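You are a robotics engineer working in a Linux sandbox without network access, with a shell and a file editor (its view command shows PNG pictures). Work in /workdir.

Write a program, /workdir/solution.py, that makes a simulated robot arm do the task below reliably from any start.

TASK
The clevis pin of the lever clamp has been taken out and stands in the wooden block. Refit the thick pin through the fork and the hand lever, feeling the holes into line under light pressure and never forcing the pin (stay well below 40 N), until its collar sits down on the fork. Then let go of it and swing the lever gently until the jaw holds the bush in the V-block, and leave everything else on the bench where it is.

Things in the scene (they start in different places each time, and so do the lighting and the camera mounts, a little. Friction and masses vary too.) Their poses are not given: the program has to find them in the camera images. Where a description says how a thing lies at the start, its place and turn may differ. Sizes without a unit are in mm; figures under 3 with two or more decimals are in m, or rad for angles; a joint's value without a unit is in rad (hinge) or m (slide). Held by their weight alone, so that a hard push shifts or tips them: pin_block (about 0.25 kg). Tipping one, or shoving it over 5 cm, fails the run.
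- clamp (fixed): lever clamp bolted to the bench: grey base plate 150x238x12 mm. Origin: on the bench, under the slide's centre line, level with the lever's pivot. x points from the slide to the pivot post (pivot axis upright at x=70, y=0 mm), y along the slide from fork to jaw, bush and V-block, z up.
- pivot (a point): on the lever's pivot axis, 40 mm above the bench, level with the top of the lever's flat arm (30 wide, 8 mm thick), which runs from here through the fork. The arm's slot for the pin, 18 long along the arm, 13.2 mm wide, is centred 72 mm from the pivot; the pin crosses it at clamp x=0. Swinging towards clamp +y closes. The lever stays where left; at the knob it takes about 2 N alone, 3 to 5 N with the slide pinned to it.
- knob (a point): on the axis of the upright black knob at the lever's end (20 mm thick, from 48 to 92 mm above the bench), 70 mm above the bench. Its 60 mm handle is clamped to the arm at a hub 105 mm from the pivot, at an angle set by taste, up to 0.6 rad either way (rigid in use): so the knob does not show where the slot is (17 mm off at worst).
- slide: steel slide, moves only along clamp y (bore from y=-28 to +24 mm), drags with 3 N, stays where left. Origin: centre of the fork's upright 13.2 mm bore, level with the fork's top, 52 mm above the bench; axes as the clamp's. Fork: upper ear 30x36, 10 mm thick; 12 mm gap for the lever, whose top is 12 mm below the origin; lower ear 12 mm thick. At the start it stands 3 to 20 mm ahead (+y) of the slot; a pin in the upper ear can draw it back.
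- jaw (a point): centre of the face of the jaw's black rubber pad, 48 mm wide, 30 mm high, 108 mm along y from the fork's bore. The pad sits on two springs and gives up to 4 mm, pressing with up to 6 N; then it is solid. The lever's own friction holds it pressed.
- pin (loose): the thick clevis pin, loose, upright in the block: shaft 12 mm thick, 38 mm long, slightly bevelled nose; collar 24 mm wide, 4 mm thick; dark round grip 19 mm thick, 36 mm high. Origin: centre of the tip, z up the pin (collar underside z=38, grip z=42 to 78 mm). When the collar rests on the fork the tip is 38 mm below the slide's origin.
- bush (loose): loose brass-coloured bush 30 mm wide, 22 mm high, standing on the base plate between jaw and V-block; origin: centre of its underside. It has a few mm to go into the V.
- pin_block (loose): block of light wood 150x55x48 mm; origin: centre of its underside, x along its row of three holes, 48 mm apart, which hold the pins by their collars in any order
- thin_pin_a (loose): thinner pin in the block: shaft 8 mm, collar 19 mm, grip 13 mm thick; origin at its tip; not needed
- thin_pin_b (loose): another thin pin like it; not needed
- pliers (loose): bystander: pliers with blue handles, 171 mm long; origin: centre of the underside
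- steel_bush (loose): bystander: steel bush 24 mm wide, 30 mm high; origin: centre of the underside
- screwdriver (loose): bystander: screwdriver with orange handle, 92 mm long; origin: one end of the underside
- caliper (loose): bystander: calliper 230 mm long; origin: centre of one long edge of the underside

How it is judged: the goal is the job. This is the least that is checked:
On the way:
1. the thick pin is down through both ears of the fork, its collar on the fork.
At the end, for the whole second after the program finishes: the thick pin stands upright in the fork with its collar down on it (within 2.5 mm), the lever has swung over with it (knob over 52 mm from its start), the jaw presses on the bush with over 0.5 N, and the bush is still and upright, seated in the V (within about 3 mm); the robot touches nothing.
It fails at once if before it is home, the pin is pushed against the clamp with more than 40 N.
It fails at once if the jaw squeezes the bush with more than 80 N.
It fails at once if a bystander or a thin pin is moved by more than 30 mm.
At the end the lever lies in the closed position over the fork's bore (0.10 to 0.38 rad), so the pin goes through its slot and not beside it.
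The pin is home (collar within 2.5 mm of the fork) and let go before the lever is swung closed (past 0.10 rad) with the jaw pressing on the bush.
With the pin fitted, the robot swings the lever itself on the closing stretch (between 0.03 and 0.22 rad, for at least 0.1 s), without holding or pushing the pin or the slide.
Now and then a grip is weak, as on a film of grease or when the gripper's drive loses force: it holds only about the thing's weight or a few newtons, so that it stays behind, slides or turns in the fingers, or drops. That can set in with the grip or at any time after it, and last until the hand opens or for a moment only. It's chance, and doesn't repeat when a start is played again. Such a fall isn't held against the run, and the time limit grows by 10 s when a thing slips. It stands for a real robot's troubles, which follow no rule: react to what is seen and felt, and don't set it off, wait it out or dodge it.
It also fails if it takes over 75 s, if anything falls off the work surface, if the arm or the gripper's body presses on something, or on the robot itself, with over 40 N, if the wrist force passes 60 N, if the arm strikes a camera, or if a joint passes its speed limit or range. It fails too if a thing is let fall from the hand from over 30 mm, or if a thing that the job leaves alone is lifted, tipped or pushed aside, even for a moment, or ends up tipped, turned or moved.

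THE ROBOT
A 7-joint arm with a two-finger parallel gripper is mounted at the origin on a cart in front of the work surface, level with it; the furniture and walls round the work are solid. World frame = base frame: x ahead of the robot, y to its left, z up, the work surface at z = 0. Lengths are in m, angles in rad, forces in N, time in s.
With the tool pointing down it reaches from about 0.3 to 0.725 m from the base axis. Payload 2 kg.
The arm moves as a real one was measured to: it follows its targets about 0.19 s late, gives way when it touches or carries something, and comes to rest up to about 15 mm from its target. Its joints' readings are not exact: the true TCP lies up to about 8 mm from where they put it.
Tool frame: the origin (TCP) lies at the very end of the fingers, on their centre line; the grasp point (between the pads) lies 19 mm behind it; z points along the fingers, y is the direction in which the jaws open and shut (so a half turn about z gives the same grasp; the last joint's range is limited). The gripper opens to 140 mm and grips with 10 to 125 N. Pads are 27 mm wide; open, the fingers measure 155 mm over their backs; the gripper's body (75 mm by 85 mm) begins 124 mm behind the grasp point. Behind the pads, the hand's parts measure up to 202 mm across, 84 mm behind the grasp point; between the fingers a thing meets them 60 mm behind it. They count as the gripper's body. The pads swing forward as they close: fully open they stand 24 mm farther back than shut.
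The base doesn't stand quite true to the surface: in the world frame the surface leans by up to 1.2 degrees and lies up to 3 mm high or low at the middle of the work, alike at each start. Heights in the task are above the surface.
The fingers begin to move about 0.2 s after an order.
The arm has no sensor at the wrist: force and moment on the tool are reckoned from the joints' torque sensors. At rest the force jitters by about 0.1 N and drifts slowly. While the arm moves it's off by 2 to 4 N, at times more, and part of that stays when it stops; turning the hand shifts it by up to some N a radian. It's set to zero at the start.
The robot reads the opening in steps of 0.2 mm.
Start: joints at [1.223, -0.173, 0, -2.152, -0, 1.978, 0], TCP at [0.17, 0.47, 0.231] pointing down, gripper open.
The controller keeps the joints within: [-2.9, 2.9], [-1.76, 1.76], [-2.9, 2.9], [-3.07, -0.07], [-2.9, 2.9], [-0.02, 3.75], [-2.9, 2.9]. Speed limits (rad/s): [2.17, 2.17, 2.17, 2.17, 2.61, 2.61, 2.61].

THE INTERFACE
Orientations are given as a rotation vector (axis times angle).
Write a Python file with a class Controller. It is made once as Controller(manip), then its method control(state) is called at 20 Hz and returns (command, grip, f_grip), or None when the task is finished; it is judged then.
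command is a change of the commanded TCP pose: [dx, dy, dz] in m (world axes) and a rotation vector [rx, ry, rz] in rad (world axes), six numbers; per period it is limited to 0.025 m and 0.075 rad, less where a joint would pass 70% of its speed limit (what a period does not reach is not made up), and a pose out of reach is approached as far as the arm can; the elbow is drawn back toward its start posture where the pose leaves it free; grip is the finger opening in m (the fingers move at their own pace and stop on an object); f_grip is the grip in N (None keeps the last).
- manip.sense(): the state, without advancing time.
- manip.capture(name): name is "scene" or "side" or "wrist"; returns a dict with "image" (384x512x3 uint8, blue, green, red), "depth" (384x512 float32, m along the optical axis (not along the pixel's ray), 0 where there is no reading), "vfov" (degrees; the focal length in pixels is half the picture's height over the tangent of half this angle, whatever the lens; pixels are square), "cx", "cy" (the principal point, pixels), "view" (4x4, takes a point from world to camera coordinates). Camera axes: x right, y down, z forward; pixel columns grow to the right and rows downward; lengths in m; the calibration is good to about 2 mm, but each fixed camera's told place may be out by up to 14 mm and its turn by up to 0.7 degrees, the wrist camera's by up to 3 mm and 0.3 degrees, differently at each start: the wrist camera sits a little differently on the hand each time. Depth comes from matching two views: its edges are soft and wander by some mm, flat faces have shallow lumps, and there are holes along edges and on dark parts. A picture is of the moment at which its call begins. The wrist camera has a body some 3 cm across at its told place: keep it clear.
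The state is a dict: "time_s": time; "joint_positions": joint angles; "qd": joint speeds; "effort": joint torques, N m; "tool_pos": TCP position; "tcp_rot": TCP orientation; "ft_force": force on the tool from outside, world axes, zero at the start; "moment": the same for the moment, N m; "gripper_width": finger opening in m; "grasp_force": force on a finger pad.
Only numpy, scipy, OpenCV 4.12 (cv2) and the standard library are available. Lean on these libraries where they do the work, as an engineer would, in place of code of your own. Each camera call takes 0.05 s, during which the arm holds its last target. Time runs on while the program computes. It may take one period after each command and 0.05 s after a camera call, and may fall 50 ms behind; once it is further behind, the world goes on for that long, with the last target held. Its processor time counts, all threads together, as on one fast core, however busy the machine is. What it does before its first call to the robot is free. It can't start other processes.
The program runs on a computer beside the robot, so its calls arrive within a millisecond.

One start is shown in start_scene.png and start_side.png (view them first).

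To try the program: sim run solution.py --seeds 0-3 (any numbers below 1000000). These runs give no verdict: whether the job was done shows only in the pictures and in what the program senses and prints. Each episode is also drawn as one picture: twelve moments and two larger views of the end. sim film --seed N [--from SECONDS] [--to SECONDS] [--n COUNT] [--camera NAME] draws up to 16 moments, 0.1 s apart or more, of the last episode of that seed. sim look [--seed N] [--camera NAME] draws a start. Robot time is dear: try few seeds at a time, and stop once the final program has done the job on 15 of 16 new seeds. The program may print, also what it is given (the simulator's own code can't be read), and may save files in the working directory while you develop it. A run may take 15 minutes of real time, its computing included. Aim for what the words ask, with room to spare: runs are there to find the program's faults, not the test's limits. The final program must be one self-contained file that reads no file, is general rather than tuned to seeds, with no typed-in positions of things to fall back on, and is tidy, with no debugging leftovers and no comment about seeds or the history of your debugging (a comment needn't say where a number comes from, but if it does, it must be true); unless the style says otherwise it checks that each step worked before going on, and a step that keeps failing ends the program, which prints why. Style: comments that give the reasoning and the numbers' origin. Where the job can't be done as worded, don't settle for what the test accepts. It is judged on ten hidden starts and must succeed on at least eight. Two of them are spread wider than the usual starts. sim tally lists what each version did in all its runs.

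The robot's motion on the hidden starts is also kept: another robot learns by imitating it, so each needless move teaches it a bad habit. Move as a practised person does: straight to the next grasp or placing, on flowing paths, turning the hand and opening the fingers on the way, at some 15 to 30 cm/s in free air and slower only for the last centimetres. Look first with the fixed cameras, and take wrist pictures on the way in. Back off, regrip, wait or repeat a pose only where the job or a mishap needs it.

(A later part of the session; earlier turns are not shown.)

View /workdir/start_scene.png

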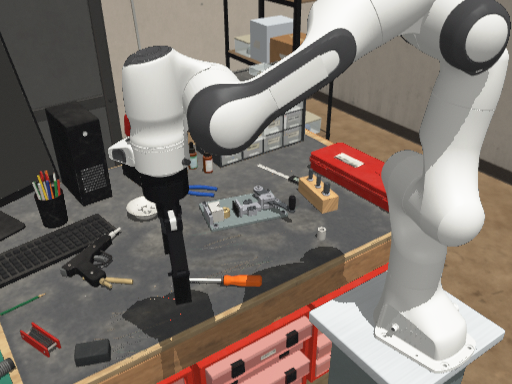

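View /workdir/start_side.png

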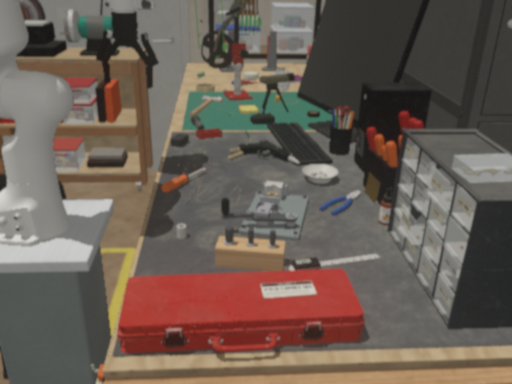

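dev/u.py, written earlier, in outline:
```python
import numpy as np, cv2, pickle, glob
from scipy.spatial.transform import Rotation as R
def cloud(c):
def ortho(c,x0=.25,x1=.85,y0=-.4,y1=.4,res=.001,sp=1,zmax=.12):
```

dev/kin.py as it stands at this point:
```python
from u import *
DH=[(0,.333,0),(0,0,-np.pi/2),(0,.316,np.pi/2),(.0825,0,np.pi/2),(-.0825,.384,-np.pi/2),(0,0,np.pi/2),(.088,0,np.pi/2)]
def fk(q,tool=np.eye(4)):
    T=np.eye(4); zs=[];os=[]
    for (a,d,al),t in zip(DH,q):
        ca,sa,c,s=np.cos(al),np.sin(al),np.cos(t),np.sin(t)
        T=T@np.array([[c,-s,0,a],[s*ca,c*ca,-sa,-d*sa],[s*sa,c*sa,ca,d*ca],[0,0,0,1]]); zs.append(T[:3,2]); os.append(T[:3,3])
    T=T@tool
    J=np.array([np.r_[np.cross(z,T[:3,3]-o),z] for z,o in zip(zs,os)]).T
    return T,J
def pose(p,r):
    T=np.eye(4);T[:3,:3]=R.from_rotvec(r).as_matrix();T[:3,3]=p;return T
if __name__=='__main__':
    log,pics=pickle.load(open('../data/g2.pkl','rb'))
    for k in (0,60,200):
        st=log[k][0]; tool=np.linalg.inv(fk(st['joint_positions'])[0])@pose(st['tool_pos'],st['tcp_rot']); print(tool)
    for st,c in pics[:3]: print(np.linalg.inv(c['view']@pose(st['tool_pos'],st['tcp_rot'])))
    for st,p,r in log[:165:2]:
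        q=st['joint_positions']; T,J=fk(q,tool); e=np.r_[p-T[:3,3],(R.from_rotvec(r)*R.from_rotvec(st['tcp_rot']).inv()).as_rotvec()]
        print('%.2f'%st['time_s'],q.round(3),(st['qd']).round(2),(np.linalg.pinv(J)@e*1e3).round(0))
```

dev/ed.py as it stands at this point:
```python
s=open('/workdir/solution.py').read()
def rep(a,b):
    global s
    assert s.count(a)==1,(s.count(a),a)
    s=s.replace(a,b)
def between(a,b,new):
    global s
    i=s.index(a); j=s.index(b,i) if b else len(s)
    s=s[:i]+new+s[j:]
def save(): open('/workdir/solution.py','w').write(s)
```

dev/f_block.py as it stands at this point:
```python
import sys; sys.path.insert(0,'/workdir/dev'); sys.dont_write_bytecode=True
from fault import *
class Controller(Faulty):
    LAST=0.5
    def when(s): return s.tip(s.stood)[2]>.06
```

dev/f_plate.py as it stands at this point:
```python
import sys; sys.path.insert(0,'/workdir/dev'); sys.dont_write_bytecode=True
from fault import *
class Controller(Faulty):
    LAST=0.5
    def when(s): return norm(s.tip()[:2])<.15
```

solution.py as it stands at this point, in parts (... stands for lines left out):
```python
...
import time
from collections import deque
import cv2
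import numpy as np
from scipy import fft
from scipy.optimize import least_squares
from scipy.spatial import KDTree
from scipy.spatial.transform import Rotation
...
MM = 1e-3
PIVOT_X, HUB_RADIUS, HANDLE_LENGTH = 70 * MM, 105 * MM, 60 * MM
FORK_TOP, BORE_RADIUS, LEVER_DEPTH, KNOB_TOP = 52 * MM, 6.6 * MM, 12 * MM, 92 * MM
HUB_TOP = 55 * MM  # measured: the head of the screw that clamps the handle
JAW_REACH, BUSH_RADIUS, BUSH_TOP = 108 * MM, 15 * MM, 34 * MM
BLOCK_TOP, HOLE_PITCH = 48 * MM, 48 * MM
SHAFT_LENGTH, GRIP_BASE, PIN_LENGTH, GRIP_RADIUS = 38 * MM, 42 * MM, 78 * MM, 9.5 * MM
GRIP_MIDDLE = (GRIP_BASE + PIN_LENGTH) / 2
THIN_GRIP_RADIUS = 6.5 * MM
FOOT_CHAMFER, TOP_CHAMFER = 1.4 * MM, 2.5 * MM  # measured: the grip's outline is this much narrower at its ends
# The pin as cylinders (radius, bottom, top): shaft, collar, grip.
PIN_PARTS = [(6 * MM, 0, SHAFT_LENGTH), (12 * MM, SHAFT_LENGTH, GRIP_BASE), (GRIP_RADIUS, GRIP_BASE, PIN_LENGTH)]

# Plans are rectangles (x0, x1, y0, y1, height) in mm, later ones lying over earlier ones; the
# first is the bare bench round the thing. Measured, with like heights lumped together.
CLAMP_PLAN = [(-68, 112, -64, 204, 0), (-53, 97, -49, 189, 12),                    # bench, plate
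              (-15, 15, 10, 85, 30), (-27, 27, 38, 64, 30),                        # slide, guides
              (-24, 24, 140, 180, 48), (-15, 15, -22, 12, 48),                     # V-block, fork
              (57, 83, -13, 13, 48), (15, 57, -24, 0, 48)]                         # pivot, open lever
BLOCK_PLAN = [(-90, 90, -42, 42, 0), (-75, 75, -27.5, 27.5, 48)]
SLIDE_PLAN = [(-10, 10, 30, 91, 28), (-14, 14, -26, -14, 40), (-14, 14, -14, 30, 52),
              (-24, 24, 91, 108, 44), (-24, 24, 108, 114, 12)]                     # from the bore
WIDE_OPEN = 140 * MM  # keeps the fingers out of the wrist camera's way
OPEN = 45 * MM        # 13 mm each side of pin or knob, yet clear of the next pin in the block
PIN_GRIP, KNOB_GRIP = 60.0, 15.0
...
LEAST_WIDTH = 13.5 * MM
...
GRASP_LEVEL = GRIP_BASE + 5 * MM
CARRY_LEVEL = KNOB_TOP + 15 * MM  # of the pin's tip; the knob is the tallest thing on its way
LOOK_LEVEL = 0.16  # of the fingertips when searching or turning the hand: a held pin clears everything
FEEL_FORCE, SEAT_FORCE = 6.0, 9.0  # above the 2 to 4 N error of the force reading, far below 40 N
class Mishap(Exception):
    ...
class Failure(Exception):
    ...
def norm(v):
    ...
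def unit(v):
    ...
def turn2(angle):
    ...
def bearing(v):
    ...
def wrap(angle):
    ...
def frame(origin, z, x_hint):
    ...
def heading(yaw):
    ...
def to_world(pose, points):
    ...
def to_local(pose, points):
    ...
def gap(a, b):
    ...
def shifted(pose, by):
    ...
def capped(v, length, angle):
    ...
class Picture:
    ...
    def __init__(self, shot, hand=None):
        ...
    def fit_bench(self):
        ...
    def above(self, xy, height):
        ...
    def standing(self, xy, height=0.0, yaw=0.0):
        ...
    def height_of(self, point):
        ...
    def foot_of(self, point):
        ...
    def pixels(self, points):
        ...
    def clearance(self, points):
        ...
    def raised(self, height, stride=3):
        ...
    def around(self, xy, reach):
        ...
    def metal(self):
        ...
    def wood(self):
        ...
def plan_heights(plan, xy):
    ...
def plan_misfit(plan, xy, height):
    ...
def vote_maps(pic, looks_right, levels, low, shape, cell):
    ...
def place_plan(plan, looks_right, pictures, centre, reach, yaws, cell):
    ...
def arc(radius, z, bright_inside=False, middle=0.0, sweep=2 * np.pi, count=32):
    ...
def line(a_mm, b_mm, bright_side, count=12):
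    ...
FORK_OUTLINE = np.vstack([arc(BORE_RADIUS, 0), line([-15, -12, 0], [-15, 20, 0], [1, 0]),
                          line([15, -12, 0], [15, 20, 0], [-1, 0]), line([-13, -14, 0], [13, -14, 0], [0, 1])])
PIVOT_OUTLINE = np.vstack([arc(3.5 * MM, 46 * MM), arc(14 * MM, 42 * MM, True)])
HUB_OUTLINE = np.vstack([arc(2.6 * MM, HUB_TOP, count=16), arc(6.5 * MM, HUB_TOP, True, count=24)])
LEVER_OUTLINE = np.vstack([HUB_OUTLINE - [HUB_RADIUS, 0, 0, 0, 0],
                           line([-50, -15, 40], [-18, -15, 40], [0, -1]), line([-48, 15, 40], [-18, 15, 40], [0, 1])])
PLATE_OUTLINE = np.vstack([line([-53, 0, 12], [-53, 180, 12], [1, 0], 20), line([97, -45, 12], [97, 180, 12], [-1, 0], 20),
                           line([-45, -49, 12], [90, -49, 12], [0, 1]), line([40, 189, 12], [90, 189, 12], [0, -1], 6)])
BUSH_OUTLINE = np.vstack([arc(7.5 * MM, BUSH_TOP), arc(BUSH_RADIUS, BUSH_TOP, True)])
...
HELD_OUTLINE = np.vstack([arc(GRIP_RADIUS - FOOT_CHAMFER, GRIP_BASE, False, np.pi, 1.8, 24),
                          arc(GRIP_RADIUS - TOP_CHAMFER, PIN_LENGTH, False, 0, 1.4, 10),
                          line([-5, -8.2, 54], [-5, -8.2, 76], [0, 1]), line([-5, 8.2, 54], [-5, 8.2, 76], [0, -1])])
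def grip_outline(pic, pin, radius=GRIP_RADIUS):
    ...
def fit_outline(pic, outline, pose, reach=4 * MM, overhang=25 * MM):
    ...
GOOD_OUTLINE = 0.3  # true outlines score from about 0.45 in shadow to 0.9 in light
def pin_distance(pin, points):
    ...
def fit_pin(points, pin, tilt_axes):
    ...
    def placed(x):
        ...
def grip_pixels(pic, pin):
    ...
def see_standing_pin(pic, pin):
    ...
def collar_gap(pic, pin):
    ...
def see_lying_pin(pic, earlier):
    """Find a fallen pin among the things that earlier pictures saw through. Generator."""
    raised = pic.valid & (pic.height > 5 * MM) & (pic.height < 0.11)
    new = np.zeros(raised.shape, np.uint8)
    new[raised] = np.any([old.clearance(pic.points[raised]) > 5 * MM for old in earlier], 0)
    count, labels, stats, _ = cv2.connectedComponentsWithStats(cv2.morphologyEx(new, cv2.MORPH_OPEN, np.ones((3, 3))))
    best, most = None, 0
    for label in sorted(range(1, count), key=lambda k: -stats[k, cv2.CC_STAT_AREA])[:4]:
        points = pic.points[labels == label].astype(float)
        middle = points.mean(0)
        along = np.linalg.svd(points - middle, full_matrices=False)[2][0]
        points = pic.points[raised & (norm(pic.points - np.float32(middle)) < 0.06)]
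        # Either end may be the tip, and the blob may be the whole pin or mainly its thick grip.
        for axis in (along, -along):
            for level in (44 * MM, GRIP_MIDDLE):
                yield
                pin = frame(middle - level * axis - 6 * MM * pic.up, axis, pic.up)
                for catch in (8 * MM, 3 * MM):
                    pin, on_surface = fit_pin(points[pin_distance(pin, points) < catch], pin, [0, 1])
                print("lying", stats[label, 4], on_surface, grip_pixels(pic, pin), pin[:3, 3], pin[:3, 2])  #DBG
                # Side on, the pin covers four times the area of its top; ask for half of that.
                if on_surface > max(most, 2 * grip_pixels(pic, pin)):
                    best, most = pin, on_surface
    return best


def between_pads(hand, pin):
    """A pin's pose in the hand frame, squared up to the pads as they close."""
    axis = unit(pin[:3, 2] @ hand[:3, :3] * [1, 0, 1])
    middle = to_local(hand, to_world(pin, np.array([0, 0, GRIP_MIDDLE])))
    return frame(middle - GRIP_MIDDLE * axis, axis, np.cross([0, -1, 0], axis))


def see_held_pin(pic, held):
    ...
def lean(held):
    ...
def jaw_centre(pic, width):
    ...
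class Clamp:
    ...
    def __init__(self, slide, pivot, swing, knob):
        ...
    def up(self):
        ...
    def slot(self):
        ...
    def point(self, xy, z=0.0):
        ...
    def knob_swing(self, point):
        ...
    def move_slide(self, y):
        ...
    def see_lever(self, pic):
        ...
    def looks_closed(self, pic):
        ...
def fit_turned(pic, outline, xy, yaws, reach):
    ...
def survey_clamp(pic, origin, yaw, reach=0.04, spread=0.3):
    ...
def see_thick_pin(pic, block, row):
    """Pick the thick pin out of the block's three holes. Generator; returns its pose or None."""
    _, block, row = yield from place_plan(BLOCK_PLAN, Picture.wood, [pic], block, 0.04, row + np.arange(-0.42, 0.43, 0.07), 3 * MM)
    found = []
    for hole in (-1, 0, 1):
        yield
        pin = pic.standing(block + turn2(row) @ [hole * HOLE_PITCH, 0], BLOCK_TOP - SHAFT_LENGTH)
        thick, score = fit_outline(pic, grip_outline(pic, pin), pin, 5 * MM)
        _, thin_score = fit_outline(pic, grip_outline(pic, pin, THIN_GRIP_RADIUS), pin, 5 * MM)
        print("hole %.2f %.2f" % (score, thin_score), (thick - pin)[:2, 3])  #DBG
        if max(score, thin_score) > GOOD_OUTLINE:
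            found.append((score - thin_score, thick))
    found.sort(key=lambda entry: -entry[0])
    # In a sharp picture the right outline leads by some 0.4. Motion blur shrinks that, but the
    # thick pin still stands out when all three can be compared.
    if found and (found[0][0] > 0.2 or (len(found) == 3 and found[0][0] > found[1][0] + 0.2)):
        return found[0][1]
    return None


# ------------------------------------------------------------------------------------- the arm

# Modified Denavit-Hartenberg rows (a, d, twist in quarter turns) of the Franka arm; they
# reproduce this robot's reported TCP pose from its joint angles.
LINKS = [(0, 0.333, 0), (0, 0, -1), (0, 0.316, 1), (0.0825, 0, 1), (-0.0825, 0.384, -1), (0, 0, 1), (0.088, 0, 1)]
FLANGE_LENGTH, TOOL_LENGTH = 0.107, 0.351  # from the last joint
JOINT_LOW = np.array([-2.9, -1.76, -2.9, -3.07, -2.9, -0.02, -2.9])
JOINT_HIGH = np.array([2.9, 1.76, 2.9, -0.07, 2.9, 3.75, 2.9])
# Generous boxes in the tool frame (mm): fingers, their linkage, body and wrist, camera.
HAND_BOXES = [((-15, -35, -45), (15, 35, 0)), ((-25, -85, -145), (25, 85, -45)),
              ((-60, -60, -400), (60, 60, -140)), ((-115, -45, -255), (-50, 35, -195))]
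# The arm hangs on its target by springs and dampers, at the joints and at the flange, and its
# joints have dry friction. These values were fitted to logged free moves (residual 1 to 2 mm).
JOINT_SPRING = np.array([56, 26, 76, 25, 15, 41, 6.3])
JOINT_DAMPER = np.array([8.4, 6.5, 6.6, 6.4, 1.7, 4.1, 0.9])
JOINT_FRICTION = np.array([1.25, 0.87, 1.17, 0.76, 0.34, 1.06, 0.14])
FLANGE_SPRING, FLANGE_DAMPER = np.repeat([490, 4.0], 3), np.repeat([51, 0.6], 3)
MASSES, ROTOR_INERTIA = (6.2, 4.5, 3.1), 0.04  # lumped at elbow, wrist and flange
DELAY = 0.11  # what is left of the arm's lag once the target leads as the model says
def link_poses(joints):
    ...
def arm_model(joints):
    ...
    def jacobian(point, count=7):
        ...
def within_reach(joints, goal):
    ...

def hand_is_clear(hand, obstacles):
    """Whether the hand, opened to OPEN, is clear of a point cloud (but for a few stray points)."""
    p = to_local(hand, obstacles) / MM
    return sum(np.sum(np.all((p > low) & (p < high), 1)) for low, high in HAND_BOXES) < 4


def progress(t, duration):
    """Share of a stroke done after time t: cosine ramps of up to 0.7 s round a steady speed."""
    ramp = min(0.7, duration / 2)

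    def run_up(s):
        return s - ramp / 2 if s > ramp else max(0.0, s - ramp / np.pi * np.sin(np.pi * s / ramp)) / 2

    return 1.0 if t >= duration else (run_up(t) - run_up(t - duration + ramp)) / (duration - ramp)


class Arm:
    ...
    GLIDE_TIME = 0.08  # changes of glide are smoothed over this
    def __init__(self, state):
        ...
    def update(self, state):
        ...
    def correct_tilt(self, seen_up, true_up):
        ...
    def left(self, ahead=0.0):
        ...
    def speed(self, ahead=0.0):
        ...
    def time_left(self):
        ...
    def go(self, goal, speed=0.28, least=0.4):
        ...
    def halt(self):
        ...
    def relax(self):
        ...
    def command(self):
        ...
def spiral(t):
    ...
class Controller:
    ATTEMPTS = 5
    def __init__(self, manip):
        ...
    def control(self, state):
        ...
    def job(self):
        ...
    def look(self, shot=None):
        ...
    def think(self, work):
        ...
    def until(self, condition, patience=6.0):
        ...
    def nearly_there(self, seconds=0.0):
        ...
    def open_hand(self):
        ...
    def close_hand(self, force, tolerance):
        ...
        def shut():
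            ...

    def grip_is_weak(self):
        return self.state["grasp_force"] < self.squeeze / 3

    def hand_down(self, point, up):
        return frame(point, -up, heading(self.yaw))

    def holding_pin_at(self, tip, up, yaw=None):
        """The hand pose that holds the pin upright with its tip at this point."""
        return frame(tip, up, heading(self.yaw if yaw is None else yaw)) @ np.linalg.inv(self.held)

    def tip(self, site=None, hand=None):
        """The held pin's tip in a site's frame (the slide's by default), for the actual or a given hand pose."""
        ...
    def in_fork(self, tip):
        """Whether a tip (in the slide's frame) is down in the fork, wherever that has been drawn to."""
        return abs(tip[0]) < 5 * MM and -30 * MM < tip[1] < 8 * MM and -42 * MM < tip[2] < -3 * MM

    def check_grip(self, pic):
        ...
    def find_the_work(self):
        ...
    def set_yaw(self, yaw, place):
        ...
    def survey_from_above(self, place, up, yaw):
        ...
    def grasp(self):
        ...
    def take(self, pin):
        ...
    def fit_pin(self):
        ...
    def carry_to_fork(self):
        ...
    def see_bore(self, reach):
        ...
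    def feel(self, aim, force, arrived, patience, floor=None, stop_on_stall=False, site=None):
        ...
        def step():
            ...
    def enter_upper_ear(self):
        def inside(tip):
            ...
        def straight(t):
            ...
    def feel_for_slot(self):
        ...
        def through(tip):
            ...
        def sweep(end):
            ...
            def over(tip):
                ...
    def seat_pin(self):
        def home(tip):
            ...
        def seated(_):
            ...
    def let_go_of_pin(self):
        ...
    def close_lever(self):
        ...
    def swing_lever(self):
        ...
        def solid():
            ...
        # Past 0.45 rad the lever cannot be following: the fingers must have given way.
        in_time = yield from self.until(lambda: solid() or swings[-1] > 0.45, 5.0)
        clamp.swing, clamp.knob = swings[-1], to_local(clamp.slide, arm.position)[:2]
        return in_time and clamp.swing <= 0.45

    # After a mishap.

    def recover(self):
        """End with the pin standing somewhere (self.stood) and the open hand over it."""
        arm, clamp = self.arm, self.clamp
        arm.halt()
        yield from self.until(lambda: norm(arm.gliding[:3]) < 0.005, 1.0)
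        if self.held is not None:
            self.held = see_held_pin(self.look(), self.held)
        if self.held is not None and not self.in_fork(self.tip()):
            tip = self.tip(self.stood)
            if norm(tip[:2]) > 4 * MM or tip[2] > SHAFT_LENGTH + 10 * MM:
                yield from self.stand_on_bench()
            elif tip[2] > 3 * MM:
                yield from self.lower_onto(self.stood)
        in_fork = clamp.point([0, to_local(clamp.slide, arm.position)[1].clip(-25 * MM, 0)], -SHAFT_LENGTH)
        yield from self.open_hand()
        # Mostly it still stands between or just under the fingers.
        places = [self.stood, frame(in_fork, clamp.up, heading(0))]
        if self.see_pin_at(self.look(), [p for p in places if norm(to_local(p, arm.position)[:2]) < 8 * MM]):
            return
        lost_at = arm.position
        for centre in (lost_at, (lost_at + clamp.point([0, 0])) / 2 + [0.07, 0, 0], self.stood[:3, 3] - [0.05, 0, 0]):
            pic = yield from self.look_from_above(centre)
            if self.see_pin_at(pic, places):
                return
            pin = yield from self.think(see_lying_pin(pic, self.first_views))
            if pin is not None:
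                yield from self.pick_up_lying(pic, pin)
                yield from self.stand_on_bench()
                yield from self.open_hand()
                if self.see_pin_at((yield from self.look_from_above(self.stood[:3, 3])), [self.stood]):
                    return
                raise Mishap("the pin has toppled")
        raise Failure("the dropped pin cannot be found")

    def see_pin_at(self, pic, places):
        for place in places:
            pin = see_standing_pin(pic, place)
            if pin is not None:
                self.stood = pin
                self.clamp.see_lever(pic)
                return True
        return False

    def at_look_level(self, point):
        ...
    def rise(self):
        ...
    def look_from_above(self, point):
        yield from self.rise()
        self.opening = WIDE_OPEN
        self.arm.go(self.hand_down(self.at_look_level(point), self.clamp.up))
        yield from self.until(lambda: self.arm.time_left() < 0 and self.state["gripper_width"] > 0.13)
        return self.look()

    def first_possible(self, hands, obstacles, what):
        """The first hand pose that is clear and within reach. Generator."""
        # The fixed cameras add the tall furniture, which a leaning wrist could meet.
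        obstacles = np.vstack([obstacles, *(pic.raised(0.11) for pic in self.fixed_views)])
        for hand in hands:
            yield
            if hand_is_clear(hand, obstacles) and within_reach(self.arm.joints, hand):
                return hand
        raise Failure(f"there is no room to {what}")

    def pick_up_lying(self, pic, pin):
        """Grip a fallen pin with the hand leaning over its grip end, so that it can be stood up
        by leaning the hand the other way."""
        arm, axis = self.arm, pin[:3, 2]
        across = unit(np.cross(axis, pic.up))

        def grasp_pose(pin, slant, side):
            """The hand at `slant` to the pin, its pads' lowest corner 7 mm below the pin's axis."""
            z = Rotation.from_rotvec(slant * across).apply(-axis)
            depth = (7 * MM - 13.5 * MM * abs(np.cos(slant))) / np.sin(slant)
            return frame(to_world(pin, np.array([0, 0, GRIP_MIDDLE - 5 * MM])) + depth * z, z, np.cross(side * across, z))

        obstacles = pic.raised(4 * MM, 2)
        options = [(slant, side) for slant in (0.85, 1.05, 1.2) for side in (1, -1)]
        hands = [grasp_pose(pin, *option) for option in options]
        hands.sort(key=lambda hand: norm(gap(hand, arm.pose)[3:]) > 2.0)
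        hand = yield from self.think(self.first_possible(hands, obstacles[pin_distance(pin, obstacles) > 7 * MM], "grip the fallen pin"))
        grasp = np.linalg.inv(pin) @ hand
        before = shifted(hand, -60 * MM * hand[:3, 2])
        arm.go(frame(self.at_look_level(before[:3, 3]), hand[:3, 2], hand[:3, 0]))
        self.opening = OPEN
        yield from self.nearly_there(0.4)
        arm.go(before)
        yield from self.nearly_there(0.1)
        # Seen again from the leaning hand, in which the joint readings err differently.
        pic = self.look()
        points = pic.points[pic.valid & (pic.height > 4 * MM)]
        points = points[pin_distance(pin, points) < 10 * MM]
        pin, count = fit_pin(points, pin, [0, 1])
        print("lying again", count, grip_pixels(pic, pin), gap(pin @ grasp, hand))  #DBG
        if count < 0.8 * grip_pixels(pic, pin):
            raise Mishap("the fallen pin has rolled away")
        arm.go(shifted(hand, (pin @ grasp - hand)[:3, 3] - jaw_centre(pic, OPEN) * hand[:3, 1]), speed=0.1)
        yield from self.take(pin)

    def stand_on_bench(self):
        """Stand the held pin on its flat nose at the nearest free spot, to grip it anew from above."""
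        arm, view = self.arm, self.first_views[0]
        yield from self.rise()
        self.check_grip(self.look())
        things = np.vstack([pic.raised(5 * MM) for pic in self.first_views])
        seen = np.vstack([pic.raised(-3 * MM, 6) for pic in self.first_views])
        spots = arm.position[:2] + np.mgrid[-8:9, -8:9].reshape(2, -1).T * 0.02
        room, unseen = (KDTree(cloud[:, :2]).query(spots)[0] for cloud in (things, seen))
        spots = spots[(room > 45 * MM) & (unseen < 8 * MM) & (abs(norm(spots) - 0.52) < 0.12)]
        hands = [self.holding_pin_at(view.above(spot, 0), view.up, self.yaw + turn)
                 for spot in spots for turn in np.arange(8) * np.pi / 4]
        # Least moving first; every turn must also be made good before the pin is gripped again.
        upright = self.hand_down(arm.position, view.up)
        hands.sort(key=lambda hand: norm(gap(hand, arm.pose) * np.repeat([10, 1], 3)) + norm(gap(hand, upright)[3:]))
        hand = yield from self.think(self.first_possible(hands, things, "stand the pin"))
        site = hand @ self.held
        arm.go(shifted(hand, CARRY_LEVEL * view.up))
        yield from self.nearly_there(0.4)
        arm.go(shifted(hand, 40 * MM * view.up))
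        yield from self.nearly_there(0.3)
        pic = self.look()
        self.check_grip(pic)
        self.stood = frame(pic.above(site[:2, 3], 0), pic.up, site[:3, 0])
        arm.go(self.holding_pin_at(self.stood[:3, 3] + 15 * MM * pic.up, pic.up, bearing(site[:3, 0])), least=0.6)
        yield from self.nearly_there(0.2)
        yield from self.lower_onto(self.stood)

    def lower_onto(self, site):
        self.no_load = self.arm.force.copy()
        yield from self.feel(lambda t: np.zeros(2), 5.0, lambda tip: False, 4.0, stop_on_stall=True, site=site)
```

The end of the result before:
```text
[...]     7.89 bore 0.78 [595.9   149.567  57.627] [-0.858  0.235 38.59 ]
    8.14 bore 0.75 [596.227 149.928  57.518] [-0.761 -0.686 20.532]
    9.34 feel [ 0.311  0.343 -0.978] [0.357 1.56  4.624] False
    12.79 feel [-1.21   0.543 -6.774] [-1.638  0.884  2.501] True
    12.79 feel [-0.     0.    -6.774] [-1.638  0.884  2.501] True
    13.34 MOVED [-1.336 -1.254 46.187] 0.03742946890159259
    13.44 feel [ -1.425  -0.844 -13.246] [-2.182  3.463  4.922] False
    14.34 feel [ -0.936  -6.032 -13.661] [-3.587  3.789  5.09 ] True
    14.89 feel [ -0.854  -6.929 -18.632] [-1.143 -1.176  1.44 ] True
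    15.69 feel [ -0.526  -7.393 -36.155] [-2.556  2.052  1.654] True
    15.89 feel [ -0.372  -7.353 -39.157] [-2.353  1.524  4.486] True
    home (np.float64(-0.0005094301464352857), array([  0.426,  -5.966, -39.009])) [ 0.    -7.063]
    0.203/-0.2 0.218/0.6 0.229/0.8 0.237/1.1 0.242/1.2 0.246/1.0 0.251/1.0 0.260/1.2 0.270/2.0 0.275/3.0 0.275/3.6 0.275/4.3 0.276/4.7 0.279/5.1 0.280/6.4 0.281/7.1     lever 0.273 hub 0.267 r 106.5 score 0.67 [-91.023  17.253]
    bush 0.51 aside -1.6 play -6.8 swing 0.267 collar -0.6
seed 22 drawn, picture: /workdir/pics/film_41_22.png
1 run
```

```bash
cd /workdir/dev; python - <<'E'
from u import *
cv2.imwrite('../pics/a.png',np.hstack([cv2.resize(load(k)[1][-1][2]['image'],None,fx=1.6,fy=1.6) for k in('555f','a828')]))
E
```

View /workdir/pics/a.png

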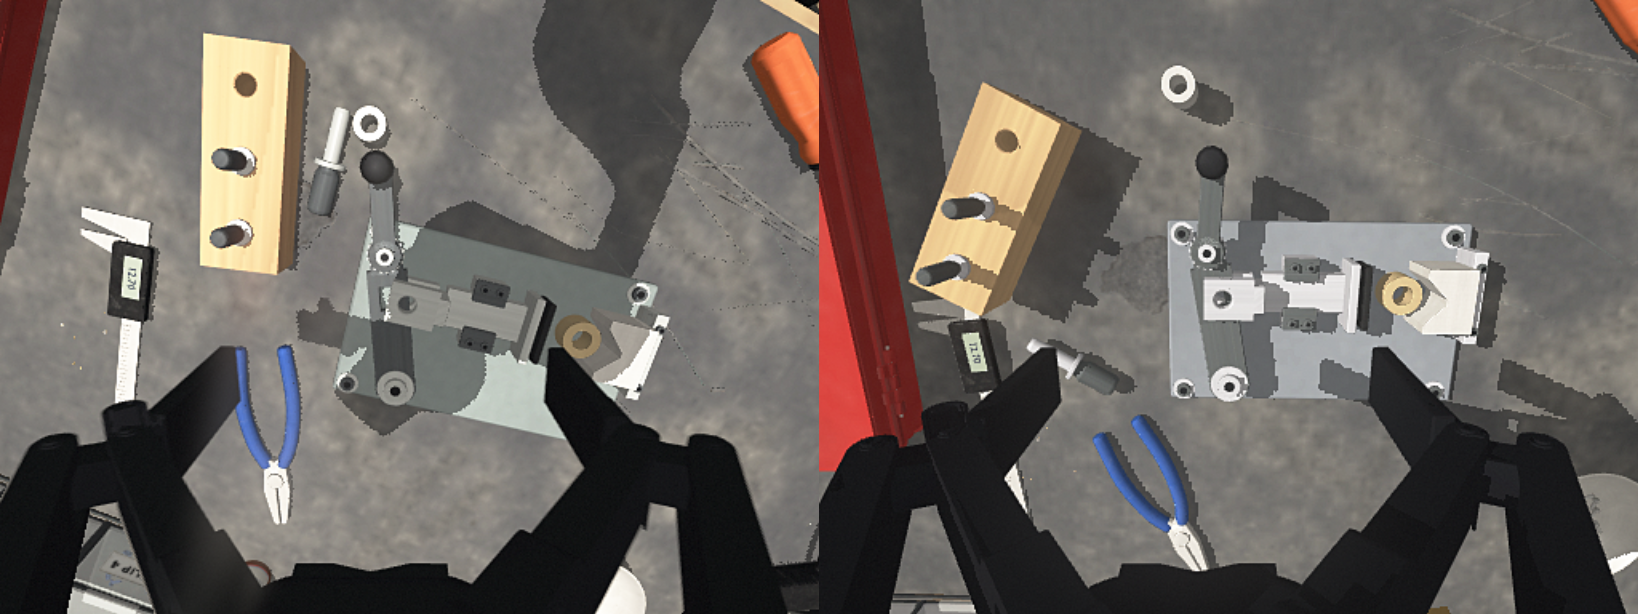

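```bash
cd /workdir/dev; cat > t20.py <<'E'
from u import *
import sys; sys.path.insert(0,'..')
from solution import *
from kin import pose
S,P=load('a77b')
for n,st,c in (P[-1],P[6]):
    pic=Picture(c,pose(st['tool_pos'],st['tcp_rot'])); p=pic.in_hand[c['depth']>0]*1e3; p=p[(p[:,2]<2)&(abs(p[:,0])<50)&(abs(p[:,1])<120)]
    print(st['gripper_width'])
    for z in range(0,-140,-10):
        q=p[(p[:,2]<z)&(p[:,2]>z-10)]
        if len(q): print(z,len(q),np.percentile(abs(q[:,1]),[98]).round(),np.percentile(q[:,0],[2,50]).round())
E
python t20.py
```

```text
0.044927999999999996
0 82 [90.] [-11.  -3.]
-10 165 [74.] [-11.  -7.]
-20 209 [47.] [-12.  -6.]
-30 226 [64.] [-12.  -4.]
-40 229 [70.] [-12.  -5.]
-50 256 [64.] [-12.  -5.]
-60 513 [63.] [-16.  -6.]
-70 883 [58.] [-17. -10.]
-80 2016 [54.] [-10.  -3.]
-90 1326 [59.] [-10.  -9.]
-100 1868 [56.] [-10.  -9.]
-110 2393 [56.] [-10.  -9.]
-120 2896 [56.] [-10.  -9.]
-130 2969 [57.] [-15.  -9.]
0.016068
0 185 [28.] [-50.  -9.]
-10 263 [27.] [-50. -10.]
-20 502 [25.] [-49. -11.]
-30 564 [25.] [-11.  -4.]
-40 228 [36.] [-12.  -8.]
-50 272 [42.] [-13.  -8.]
-60 506 [45.] [-17.  -8.]
-70 901 [42.] [-16. -10.]
-80 1825 [44.] [-10.  -4.]
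-90 1346 [46.] [-10.  -9.]
-100 1931 [48.] [-10.  -9.]
-110 2603 [49.] [-10.  -9.]
-120 3191 [50.] [-10.  -9.]
-130 3429 [53.] [-15.  -8.]
```

```bash
cd /workdir/dev; cat > e.py <<'E'
from ed import *
between('''    best, most = None, 0
    for label in''','''def between_pads''','''    best, most = None, 0
    for label in sorted(range(1, count), key=lambda k: -stats[k, cv2.CC_STAT_AREA])[:4]:
        blob = pic.points[labels == label].astype(float)
        if len(blob) < 60:
            break
        middle = blob.mean(0)
        along = np.linalg.svd(blob - middle, full_matrices=False)[2][0]
        near = raised & (norm(pic.points - np.float32(middle)) < 0.07)
        points, new_points = pic.points[near], pic.points[near & (new > 0)]
        # Either end may be the tip, and the blob may be the whole pin or mainly its thick grip.
        for axis in (along, -along):
            for level in (44 * MM, GRIP_MIDDLE):
                yield
                pin = frame(middle - level * axis - 6 * MM * pic.up, axis, pic.up)
                for catch in (8 * MM, 3 * MM):
                    pin, _ = fit_pin(points[pin_distance(pin, points) < catch], pin, [0, 1])
                on_surface = np.sum(abs(pin_distance(pin, new_points)) < 1.2 * MM)
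                print("lying", stats[label, 4], on_surface, grip_pixels(pic, pin), pin[:3, 3], pin[:3, 2])  #DBG
                # Side on, the pin covers four times the area of its top; ask for over a third of that.
                if on_surface > max(most, 1.5 * grip_pixels(pic, pin)):
                    best, most = pin, on_surface
    return best


''')
between('''# Generous boxes in the tool''','''# The arm hangs''','''# Boxes round the hand in the tool frame (mm), when open to OPEN: fingers, their links (measured
# in wrist pictures), knuckles, body and wrist, camera.
HAND_BOXES = [((-15, -33, -40), (15, 33, 0)), ((-20, -62, -130), (20, 62, -40)), ((-40, -80, -190), (40, 80, -130)),
              ((-60, -60, -400), (60, 60, -190)), ((-115, -45, -255), (-50, 35, -195))]
''')
rep('''def progress(t, duration):''','''def over_lying(pin, up, slant, side):
    """The hand that grips a lying pin at `slant` to its axis, leaning over its grip end."""
    across = unit(np.cross(pin[:3, 2], up))
    z = Rotation.from_rotvec(slant * across).apply(-pin[:3, 2])
    # The 27 mm pads' lowest corner goes 7 mm below the pin's axis, which leaves 3 mm to the bench.
    depth = (7 * MM - 13.5 * MM * abs(np.cos(slant))) / np.sin(slant)
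    return frame(to_world(pin, np.array([0, 0, GRIP_MIDDLE - 3 * MM])) + depth * z, z, np.cross(side * across, z))


def progress(t, duration):''')
rep('''        return abs(tip[0]) < 5 * MM and -30 * MM < tip[1] < 8 * MM and -42 * MM < tip[2] < -3 * MM''',
'''        return abs(tip[0]) < 5 * MM and abs(tip[1] - self.clamp.pivot[1]) < 32 * MM and -42 * MM < tip[2] < -3 * MM''')
between('''    def recover(self):''','''    def see_pin_at''','''    def recover(self):
        """End with the pin standing somewhere (self.stood) and the open hand over it."""
        arm, clamp = self.arm, self.clamp
        held, self.held = self.held, None
        arm.halt()
        yield from self.until(lambda: norm(arm.gliding[:3]) < 0.005, 1.0)
        if held is not None:
            self.held = see_held_pin(self.look(), held)
        if self.held is not None and not self.in_fork(self.tip()):
            tip = self.tip(self.stood)
            if norm(tip[:2]) > 4 * MM or tip[2] > SHAFT_LENGTH + 10 * MM:
                yield from self.put_down()
            elif tip[2] > 3 * MM:
                yield from self.lower_onto(self.stood)
        drawn = to_local(clamp.slide, arm.position)[1].clip(-25 * MM, 12 * MM)
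        in_fork = frame(clamp.point([0, drawn], -SHAFT_LENGTH), clamp.up, heading(0))
        yield from self.open_hand()
        # Mostly it still stands between or just under the fingers.
        if self.see_pin_at(self.look(), [p for p in (self.stood, in_fork) if norm(to_local(p, arm.position)[:2]) < 8 * MM]):
            return
        # The camera sees most on its own side of the hand, so the later looks are from further out.
        outwards, home = heading(self.yaw), self.stood[:3, 3]
        centres = deque([arm.position, clamp.point([0, 0]) + 0.06 * outwards, home + 0.06 * outwards])
        for _ in range(6):
            if not centres:
                break
            pic = yield from self.look_from_above(centres.popleft())
            if self.see_pin_at(pic, [self.stood, in_fork]):
                return
            pin = yield from self.think(see_lying_pin(pic, self.first_views))
            if pin is not None:
                yield from self.pick_up_lying(pic, pin)
                yield from self.put_down()
                yield from self.open_hand()
                centres.appendleft(self.stood[:3, 3])
        raise Failure("the dropped pin cannot be found and stood up")

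''')
between('''    def first_possible''','''        grasp = np.linalg.inv(pin) @ hand''','''    def first_possible(self, options, obstacles, what):
        """Of several lists of hand poses, the first whose poses are all clear and within reach. Generator."""
        # The fixed cameras add the tall furniture, which a leaning wrist could meet.
        obstacles = np.vstack([obstacles, *(pic.raised(0.11) for pic in self.fixed_views)])
        for hands in options:
            yield
            if all(hand_is_clear(hand, obstacles) and within_reach(self.arm.joints, hand) for hand in hands):
                return hands
        raise Failure(f"there is no room to {what}")

    def pick_up_lying(self, pic, pin):
        """Grip a fallen pin with the hand leaning over its grip end, so that it can be stood up
        by leaning the hand the other way. In a tight spot, grip it crosswise."""
        arm, obstacles = self.arm, pic.raised(4 * MM, 2)
        options = []
        for slants in ((0.85, 1.05, 1.2), (1.4, 1.57, 1.8, 2.1)):
            hands = [over_lying(pin, pic.up, slant, side) for slant in slants for side in (1, -1)]
            options += [[hand] for hand in sorted(hands, key=lambda hand: norm(gap(hand, arm.pose)[3:]) > 2.0)]
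        obstacles = obstacles[pin_distance(pin, obstacles) > 7 * MM]
        hand, = yield from self.think(self.first_possible(options, obstacles, "grip the fallen pin"))
''')
between('''    def stand_on_bench''','''    def lower_onto''','''    def put_down(self):
        """Stand the held pin on its flat nose at the nearest free spot, to grip it anew from above.
        A pin held crosswise is laid down instead, where there is room to lean the hand over it."""
        arm, view = self.arm, self.first_views[0]
        yield from self.rise()
        self.check_grip(self.look())
        things = np.vstack([pic.raised(5 * MM) for pic in self.first_views])
        seen = np.vstack([pic.raised(-3 * MM, 6) for pic in self.first_views])
        spots = arm.position[:2] + np.mgrid[-8:9, -8:9].reshape(2, -1).T * 0.02
        room, unseen = (KDTree(cloud[:, :2]).query(spots)[0] for cloud in (things, seen))
        spots = spots[(room > 50 * MM) & (unseen < 8 * MM) & (abs(norm(spots) - 0.52) < 0.12)]
        crosswise = lean(self.held) > 1.3

        def pin_at(pic, spot, yaw):
            if not crosswise:
                return pic.standing(spot, 0, yaw)
            axis = pic.standing(spot, 0, yaw)[:3, 0]  # it lies on the rim of its collar
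            return frame(pic.above(spot, COLLAR_RADIUS) - GRIP_BASE * axis, axis, np.sign(self.held[2, 0]) * -pic.up)

        def poses(spot, yaw):
            pin = pin_at(view, spot, yaw)
            hand = pin @ to_hand
            again = [over_lying(pin, view.up, 1.05, side) for side in (1, -1)] if crosswise else []
            return [hand, *(other for other in again if other[:3, 1] @ hand[:3, 1] > 0)]

        # Least moving first; every turn must also be made good before the pin is gripped again.
        to_hand, upright = np.linalg.inv(self.held), self.hand_down(arm.position, view.up)
        spots = sorted(spots, key=lambda spot: norm(spot - arm.position[:2]))[:24]
        options = []
        for spot in spots:
            yield
            options += [poses(spot, self.yaw + turn) for turn in np.arange(8) * np.pi / 4]
        options.sort(key=lambda hands: norm(gap(hands[0], arm.pose) * np.repeat([10, 1], 3)) + norm(gap(hands[0], upright)[3:]))
        hand, *_ = yield from self.think(self.first_possible(options, things, "put the pin down"))
        arm.go(shifted(hand, CARRY_LEVEL * view.up))
        yield from self.nearly_there(0.4)
        arm.go(shifted(hand, 40 * MM * view.up))
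        yield from self.nearly_there(0.3)

        # The bench is seen again from here, as the joint readings err differently in this posture.
        pin, pic = hand @ self.held, self.look()
        self.check_grip(pic)
        spot = view.foot_of(to_world(pin, np.array([0, 0, GRIP_BASE])))
        pin = pin_at(pic, spot, bearing(pin[:3, 2 if crosswise else 0]))
        self.stood = frame(pin[:3, 3], pic.up, heading(0))
        arm.go(shifted(pin, 15 * MM * pic.up) @ np.linalg.inv(self.held), least=0.6)
        yield from self.nearly_there(0.2)
        yield from self.lower_onto(self.stood)

''')
rep('''THIN_GRIP_RADIUS = 6.5 * MM''','''SHAFT_RADIUS, COLLAR_RADIUS, THIN_GRIP_RADIUS = 6 * MM, 12 * MM, 6.5 * MM''')
rep('''PIN_PARTS = [(6 * MM, 0, SHAFT_LENGTH), (12 * MM, SHAFT_LENGTH, GRIP_BASE), (GRIP_RADIUS, GRIP_BASE, PIN_LENGTH)]''',
'''PIN_PARTS = [(SHAFT_RADIUS, 0, SHAFT_LENGTH), (COLLAR_RADIUS, SHAFT_LENGTH, GRIP_BASE),
             (GRIP_RADIUS, GRIP_BASE, PIN_LENGTH)]''')
rep('''    def holding_pin_at(self, tip, up, yaw=None):''','''    def holding_pin_at(self, tip, up):''')
rep('''heading(self.yaw if yaw is None else yaw))''','''heading(self.yaw))''')
rep('''        for spot in spots:
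            yield
            options +=''','''        for spot in spots:
            options +=''')
save()
E
python e.py; cd ..; (sim run dev/f_block.py --seeds 19,23 > o1 & sim run dev/f_plate.py --seeds 20,24 > o2 ; wait); cat o1 o2  | grep -v '^        '
```

```text
seed 19: ran (34.6 s)
  peaks (forces smoothed over 0.04 s; joint_speed as a share of its limit): {'wrist_N': 14.45, 'joint_speed': 0.32}
  printed:
    /workdir/data/run_228397_7dd3.pkl
    coarse 0.5248362 [0.561 0.03 ] 0.2384073464102041 1.1522375 [ 0.518 -0.118] 0.25067612401871364
    survey 1.06 0.43 0.49 0.40 0.43 [0.565 0.016] yaw 0.182 rough -0.297 swing -0.292 [0.069 0.004] 219
    clamp [0.566 0.006 0.058] [ 0.    -0.017] [-0.088 -0.037] [ 0.018  0.005 -0.   ]
    hole 0.58 0.38 [-0.001  0.001]
    hole 0.32 0.45 [0.005 0.003]
    hole 0.28 0.46 [-0.     0.005]
    pin [ 0.475 -0.146  0.016] 0.009779039011791047 [ 0. -0. -0.]
    5.00 held [ 1.825  0.679 47.261] 0.0011530023590897473 [ 0.137 -0.777 47.129]
    At 5.2 s: the grip gives way as the pin is lifted
    FAULT 5.6 [ -48.06  -119.595   31.138]
    At 6.1 s: the pin is not to be seen in the fingers
    pin [ 0.476 -0.147  0.016] 0.0097497234795112 [-0.  0.  0.]
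    8.60 held [ 1.335  0.694 47.554] 5.081033911778787e-05 [-0.391 -0.646 47.268]
    At 8.9 s: the grip gives way as the pin is lifted
    9.80 MOVED [ 1.303  0.764 49.565] 5.081033911779115e-05
    11.05 MOVED [ 1.188  0.611 48.587] 5.081033911779122e-05
    11.70 MOVED [ 1.463  0.65  43.742] 5.081033911779103e-05
    12.20 feel [ 0.616  0.002 -1.927] [0.783 1.489 5.965] False
    pin [ 0.477 -0.147  0.016] 0.00973064707800516 [ 0. -0. -0.]
    13.25 held [ 0.049  0.667 47.074] 0.0008681916756791692 [-0.315 -0.726 47.391]
    14.70 bore 0.55 [568.401   4.326  57.757] [-31.084 -34.595  51.106]
    15.20 bore 0.35 [566.881   5.691  57.804] [-2.522  3.032 38.784]
    15.40 bore 0.45 [567.013   5.521  57.817] [ 0.06  -0.784 23.962]
    16.55 feel [ 0.766  0.215 -0.696] [-1.132  1.465  5.609] False
    20.80 feel [ 0.544 -2.238 -5.708] [2.393 3.143 3.176] True
    22.20 feel [  0.007 -11.554 -10.34 ] [ 2.007  8.459 -1.157] True
    22.95 feel [  0.398 -11.626 -12.929] [-0.495  7.644  5.126] False
    26.00 feel [  0.616 -15.281 -13.265] [-1.493 12.526  6.265] False
    27.20 feel [  0.555 -12.371 -16.892] [ 1.957 -0.276  1.857] True
    27.30 feel [  0.757 -12.167 -18.055] [ 2.242 -0.304  1.59 ] True
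    28.20 feel [  1.188 -12.324 -36.213] [0.27  3.255 3.027] True
    28.30 feel [  1.257 -12.304 -38.862] [-1.806  3.472 10.46 ] True
    home (np.float64(-0.0001972022551266009), array([  1.663, -12.088, -38.54 ])) [  0.    -19.694]
    0.207/-0.9 0.220/-1.5 0.231/-1.5 0.239/-1.7 0.245/-1.7 0.250/-1.1 0.256/-0.7 0.264/-0.7 0.273/-0.4 0.283/-0.2 0.291/0.1 0.298/1.1 0.299/1.5 0.299/1.7 0.300/3.0 0.303/4.4 0.306/6.1 0.308/7.6     lever 0.287 hub 0.335 r 111.4 score 0.25 [-91.682  57.998]
    bush 0.49 aside -4.3 play -3.7 swing 0.287 collar -0.2
seed 23: ran (46.35 s)
  peaks (forces smoothed over 0.04 s; joint_speed as a share of its limit): {'wrist_N': 11.44, 'joint_speed': 0.65}
  printed:
    /workdir/data/run_228398_5f23.pkl
    coarse 0.5082041 [0.512 0.065] -0.23703405699647262 1.3614913 [ 0.422 -0.094] 0.14847377000217146
    survey 1.04 0.64 0.77 0.81 0.74 [0.53  0.058] yaw -0.238 rough -0.267 swing -0.268 [0.07  0.005] 220
    clamp [0.528 0.054 0.058] [ 0.    -0.015] [-0.093 -0.024] [ 0.019  0.013 -0.   ]
    hole 0.39 0.90 [-0.002  0.003]
    hole 0.85 0.54 [0.002 0.002]
    hole 0.38 0.77 [-0.003  0.004]
    pin [ 0.44  -0.102  0.018] 0.010329903999590332 [0.    0.001 0.   ]
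    4.75 held [-0.297 -1.277 47.286] 0.001942873488726103 [-1.071 -1.965 47.332]
    FAULT 5.45 [ -49.259 -172.434   21.947]
    At 6.2 s: the pin is not to be seen in the fingers
    At 6.6 s: the pin is not to be seen in the fingers
    lying 815 650 173.47212459627457 [ 0.446 -0.059  0.022] [ 0.447  0.892 -0.069]
    lying 815 470 172.8759568279146 [ 0.442 -0.069  0.023] [ 0.429  0.9   -0.076]
    lying 815 350 162.45605994956225 [0.484 0.021 0.022] [-0.411 -0.908 -0.077]
    lying 815 402 163.9055502722869 [0.488 0.03  0.024] [-0.398 -0.912 -0.104]
    lying again 1168 276.8632312507367 [-0.002  0.003  0.    -0.004  0.004  0.024]
    12.40 held [-47.143  -1.091  -6.372] 0.9999819934141516 [-57.176  -0.585  -6.524]
    13.25 MOVED [-55.968  -1.52   -1.327] 0.998113567759032
    17.30 MOVED [-55.077  -1.441  -1.4  ] 0.998113567759032
    17.55 feel [ 1.034  0.096 -0.479] [-0.937  0.261  4.89 ] False
    lying 712 629 150.65296620619534 [0.39  0.138 0.023] [ 0.986 -0.146 -0.08 ]
    lying 712 561 151.84802585474273 [0.387 0.138 0.023] [ 0.987 -0.136 -0.08 ]
    lying 712 330 170.4904331769547 [0.468 0.126 0.023] [-0.991  0.114 -0.066]
    lying 712 324 164.56034948081242 [0.493 0.125 0.022] [-0.992  0.107 -0.064]
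    lying again 962 278.2716809683721 [-0.003 -0.004 -0.004  0.002  0.012  0.003]
    23.40 held [-34.146  -1.671  30.882] 0.7604439640976138 [-44.651  -1.509  39.932]
    24.20 MOVED [-44.014  -1.737  40.501] 0.755324731839218
    29.60 feel [ 0.404 -0.591 -0.175] [0.595 0.448 3.4  ] False
    pin [0.425 0.117 0.008] 0.00011724054152089355 [0.    0.001 0.   ]
    34.50 held [-1.301 -1.23  47.503] 0.003219377591363006 [-1.435 -1.148 47.676]
    35.65 bore 0.00 [528.452  53.906  58.447] [-34.647  11.789  51.431]
    36.15 bore 0.77 [527.548  54.98   58.619] [-1.148 -0.023 39.74 ]
    36.40 bore 0.88 [527.792  55.168  58.731] [ 0.134 -1.52  19.757]
    37.70 feel [ 0.492 -0.376 -7.036] [-0.575  0.112  1.402] True
    38.15 feel [  0.657 -10.511  -9.061] [ 0.352  2.746 -0.223] True
    39.20 feel [  0.782 -13.909 -15.306] [0.202 1.761 5.059] False
    39.50 feel [  0.614 -14.39  -18.051] [0.028 1.708 2.74 ] True
    40.40 feel [  0.808 -14.043 -35.94 ] [2.256 0.808 1.18 ] True
    40.50 feel [  1.248 -13.849 -37.817] [1.535 0.975 4.457] True
    home (np.float64(0.00021284576815783218), array([  1.387, -13.564, -37.804])) [  0.    -14.313]
    0.211/3.6 0.224/3.8 0.234/3.7 0.241/4.0 0.246/4.2 0.252/4.2 0.261/4.7 0.270/6.2 0.273/7.3 0.273/7.3 0.274/8.1     lever 0.266 hub 0.258 r 105.1 score 0.73 [-83.681  62.114]
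    bush 0.46 aside -1.9 play -3.4 swing 0.258 collar 0.1
seed 19 drawn, picture: /workdir/pics/film_45_19.png
seed 23 drawn, picture: /workdir/pics/film_45_23.png
2 run
seed 20: ran (10.2 s)
  peaks (forces smoothed over 0.04 s; joint_speed as a share of its limit): {'wrist_N': 3.93, 'joint_speed': 0.28}
  printed:
    /workdir/data/run_228397_83d7.pkl
    coarse 0.5380538 [ 0.55  -0.038] -0.021592653589795674 0.58508146 [ 0.486 -0.214] -0.4529434326690299
    survey 1.09 0.52 0.68 0.79 0.75 [ 0.562 -0.035] yaw 0.007 rough -0.185 swing -0.156 [0.07  0.005] 214
    clamp [ 0.561 -0.043  0.059] [ 0.    -0.006] [-0.095 -0.006] [ 0.016  0.001 -0.   ]
    hole 0.85 0.41 [-0.     0.001]
    hole 0.38 0.90 [-0.004  0.001]
    hole 0.53 0.92 [-0.001 -0.002]
    pin [ 0.454 -0.189  0.017] 0.00986110706403574 [-0.     0.001 -0.   ]
    5.15 held [ 0.178 -0.802 46.895] 0.00034826149691275356 [-0.719 -1.797 46.951]
    FAULT 6.25 [ -87.161 -117.485   53.124]
    At 6.7 s: the pin is not to be seen in the fingers
    lying 356 206 122.95741747694439 [ 0.572 -0.227  0.023] [ 0.996  0.021 -0.092]
    lying 356 198 128.5235943549977 [ 0.558 -0.243  0.02 ] [ 0.962  0.273 -0.015]
    lying 356 175 134.00247237353517 [ 0.662 -0.219  0.023] [-0.983 -0.174 -0.056]
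    lying 356 228 134.2722013679 [ 0.667 -0.219  0.018] [-0.987 -0.16   0.026]
    lying 112 84 208.4812267201813 [ 0.432 -0.149  0.005] [ 0.425 -0.315  0.849]
    lying 112 85 194.95468775686626 [ 0.444 -0.164 -0.021] [ 0.125 -0.022  0.992]
    lying 112 82 159.5200747767244 [ 0.451 -0.165  0.094] [-0.     0.002 -1.   ]
    lying 112 73 162.9400000999521 [ 0.467 -0.173  0.094] [-0.259  0.139 -0.956]
    Stopped: there is no room to grip the fallen pin
seed 24: ran (71.4 s, 0.15 s of it while the program computed)
  peaks (forces smoothed over 0.04 s; joint_speed as a share of its limit): {'wrist_N': 28.65, 'joint_speed': 0.62}
  printed:
    /workdir/data/run_228399_fd29.pkl
    coarse 0.5143652 [0.582 0.026] -0.021592653589795674 0.9064551 [ 0.478 -0.134] -0.2288656676045765
    survey 1.03 0.55 0.89 0.90 0.74 [ 0.591 -0.001] yaw 0.003 rough -0.282 swing -0.285 [0.07  0.003] 200
    clamp [ 0.589 -0.004  0.056] [ 0.    -0.018] [-0.091 -0.024] [ 0.014  0.002 -0.   ]
    hole 0.40 1.02 [-0.004  0.003]
    hole 0.99 0.55 [-0.     0.002]
    hole 0.64 1.07 [0.004 0.002]
    pin [ 0.479 -0.152  0.015] 0.009897261100726171 [ 0.    -0.001  0.   ]
    5.00 held [ 0.762  1.586 46.392] 0.00013752252150414347 [-0.485  1.178 46.314]
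    FAULT 6.1 [ -88.47  -119.314   53.398]
    At 6.5 s: the pin is not to be seen in the fingers
    lying 788 646 152.19247991820959 [ 0.555 -0.115  0.02 ] [ 0.959  0.27  -0.089]
    lying 788 592 153.117764204735 [ 0.551 -0.116  0.02 ] [ 0.959  0.269 -0.085]
    lying 788 408 161.41718501973642 [ 0.631 -0.092  0.019] [-0.96  -0.27  -0.076]
    lying 788 337 159.5824146334478 [ 0.647 -0.087  0.02 ] [-0.95  -0.301 -0.085]
    lying again 1112 285.9766268305364 [-0.    -0.002  0.001  0.    -0.007 -0.02 ]
    12.85 held [-40.196   1.836  11.269] 0.941424520284891 [-53.043   6.232  15.591]
    13.65 MOVED [-52.761   1.569  16.224] 0.9407788594772946
    At 20.3 s: the pin is not to be seen in the fingers
    pin [0.463 0.029 0.005] -6.259317147899469e-05 [ 0.    -0.001  0.   ]
    At 29.1 s: the pin is not to be seen in the fingers
    lying 848 433 182.2168128467616 [ 0.374 -0.007  0.022] [ 0.745  0.66  -0.097]
    lying 848 382 185.16838087747226 [ 0.364 -0.02   0.023] [ 0.702  0.703 -0.114]
    lying 848 700 192.648360183061 [0.435 0.05  0.02 ] [-0.721 -0.689 -0.064]
    lying 848 634 192.87392535675872 [0.438 0.053 0.02 ] [-0.719 -0.692 -0.062]
    lying again 1087 317.5585172959197 [ 0.001  0.002 -0.     0.001 -0.002  0.014]
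    36.10 held [ 36.579   1.678 -11.662] -0.9995530830953808 [67.845  0.295 -6.989]
    36.95 MOVED [ 35.562   1.36  -11.826] -0.9995530830953808
    41.05 MOVED [ 34.8     1.287 -11.669] -0.9995530830953808
    41.95 feel [-8.089 -6.039  3.368] [-1.615 -0.545  6.74 ] False
    lying 819 409 183.34586269104042 [ 0.39  -0.008  0.022] [ 0.099  0.993 -0.07 ]
    lying 819 395 183.5343251229538 [ 0.391 -0.027  0.022] [ 0.039  0.994 -0.099]
    lying 819 692 180.4847703925982 [0.393 0.072 0.02 ] [-0.006 -0.998 -0.066]
    lying 819 627 181.6811087746702 [0.392 0.077 0.02 ] [-0.002 -0.998 -0.062]
    lying again 958 294.0821981806783 [-0.008  0.005 -0.002  0.01  -0.001  0.008]
    52.35 held [-46.362  -7.877  38.864] 0.758800681987926 [-52.169  -6.994  44.424]
    53.15 MOVED [-30.709  -8.394  28.4  ] 0.35943793180450634
    At 56.0 s: the pin is not to be seen in the fingers
    lying 844 703 186.03929913113615 [0.38  0.077 0.02 ] [ 0.29  -0.955 -0.059]
    lying 844 666 186.8687251030667 [0.379 0.081 0.021] [ 0.283 -0.957 -0.062]
    lying 844 393 190.35911718870068 [0.401 0.    0.022] [-0.207  0.975 -0.075]
    lying 844 393 190.0298138693273 [ 0.404 -0.02   0.021] [-0.192  0.978 -0.081]
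    lying again 953 307.16651620212093 [-0.008  0.003 -0.002  0.021  0.005  0.02 ]
    65.40 held [-51.443  -8.958  42.917] 0.7647836589245536 [-52.937  -6.822  43.567]
    66.20 MOVED [-52.029 -12.975  30.054] 0.7647836589245536
    At 70.0 s: the pin is not to be seen in the fingers
    Stopped: the pin is not fitted after 5 attempts
seed 20 drawn, picture: /workdir/pics/film_47_20.png
seed 24 drawn, picture: /workdir/pics/film_47_24.png
2 run
```

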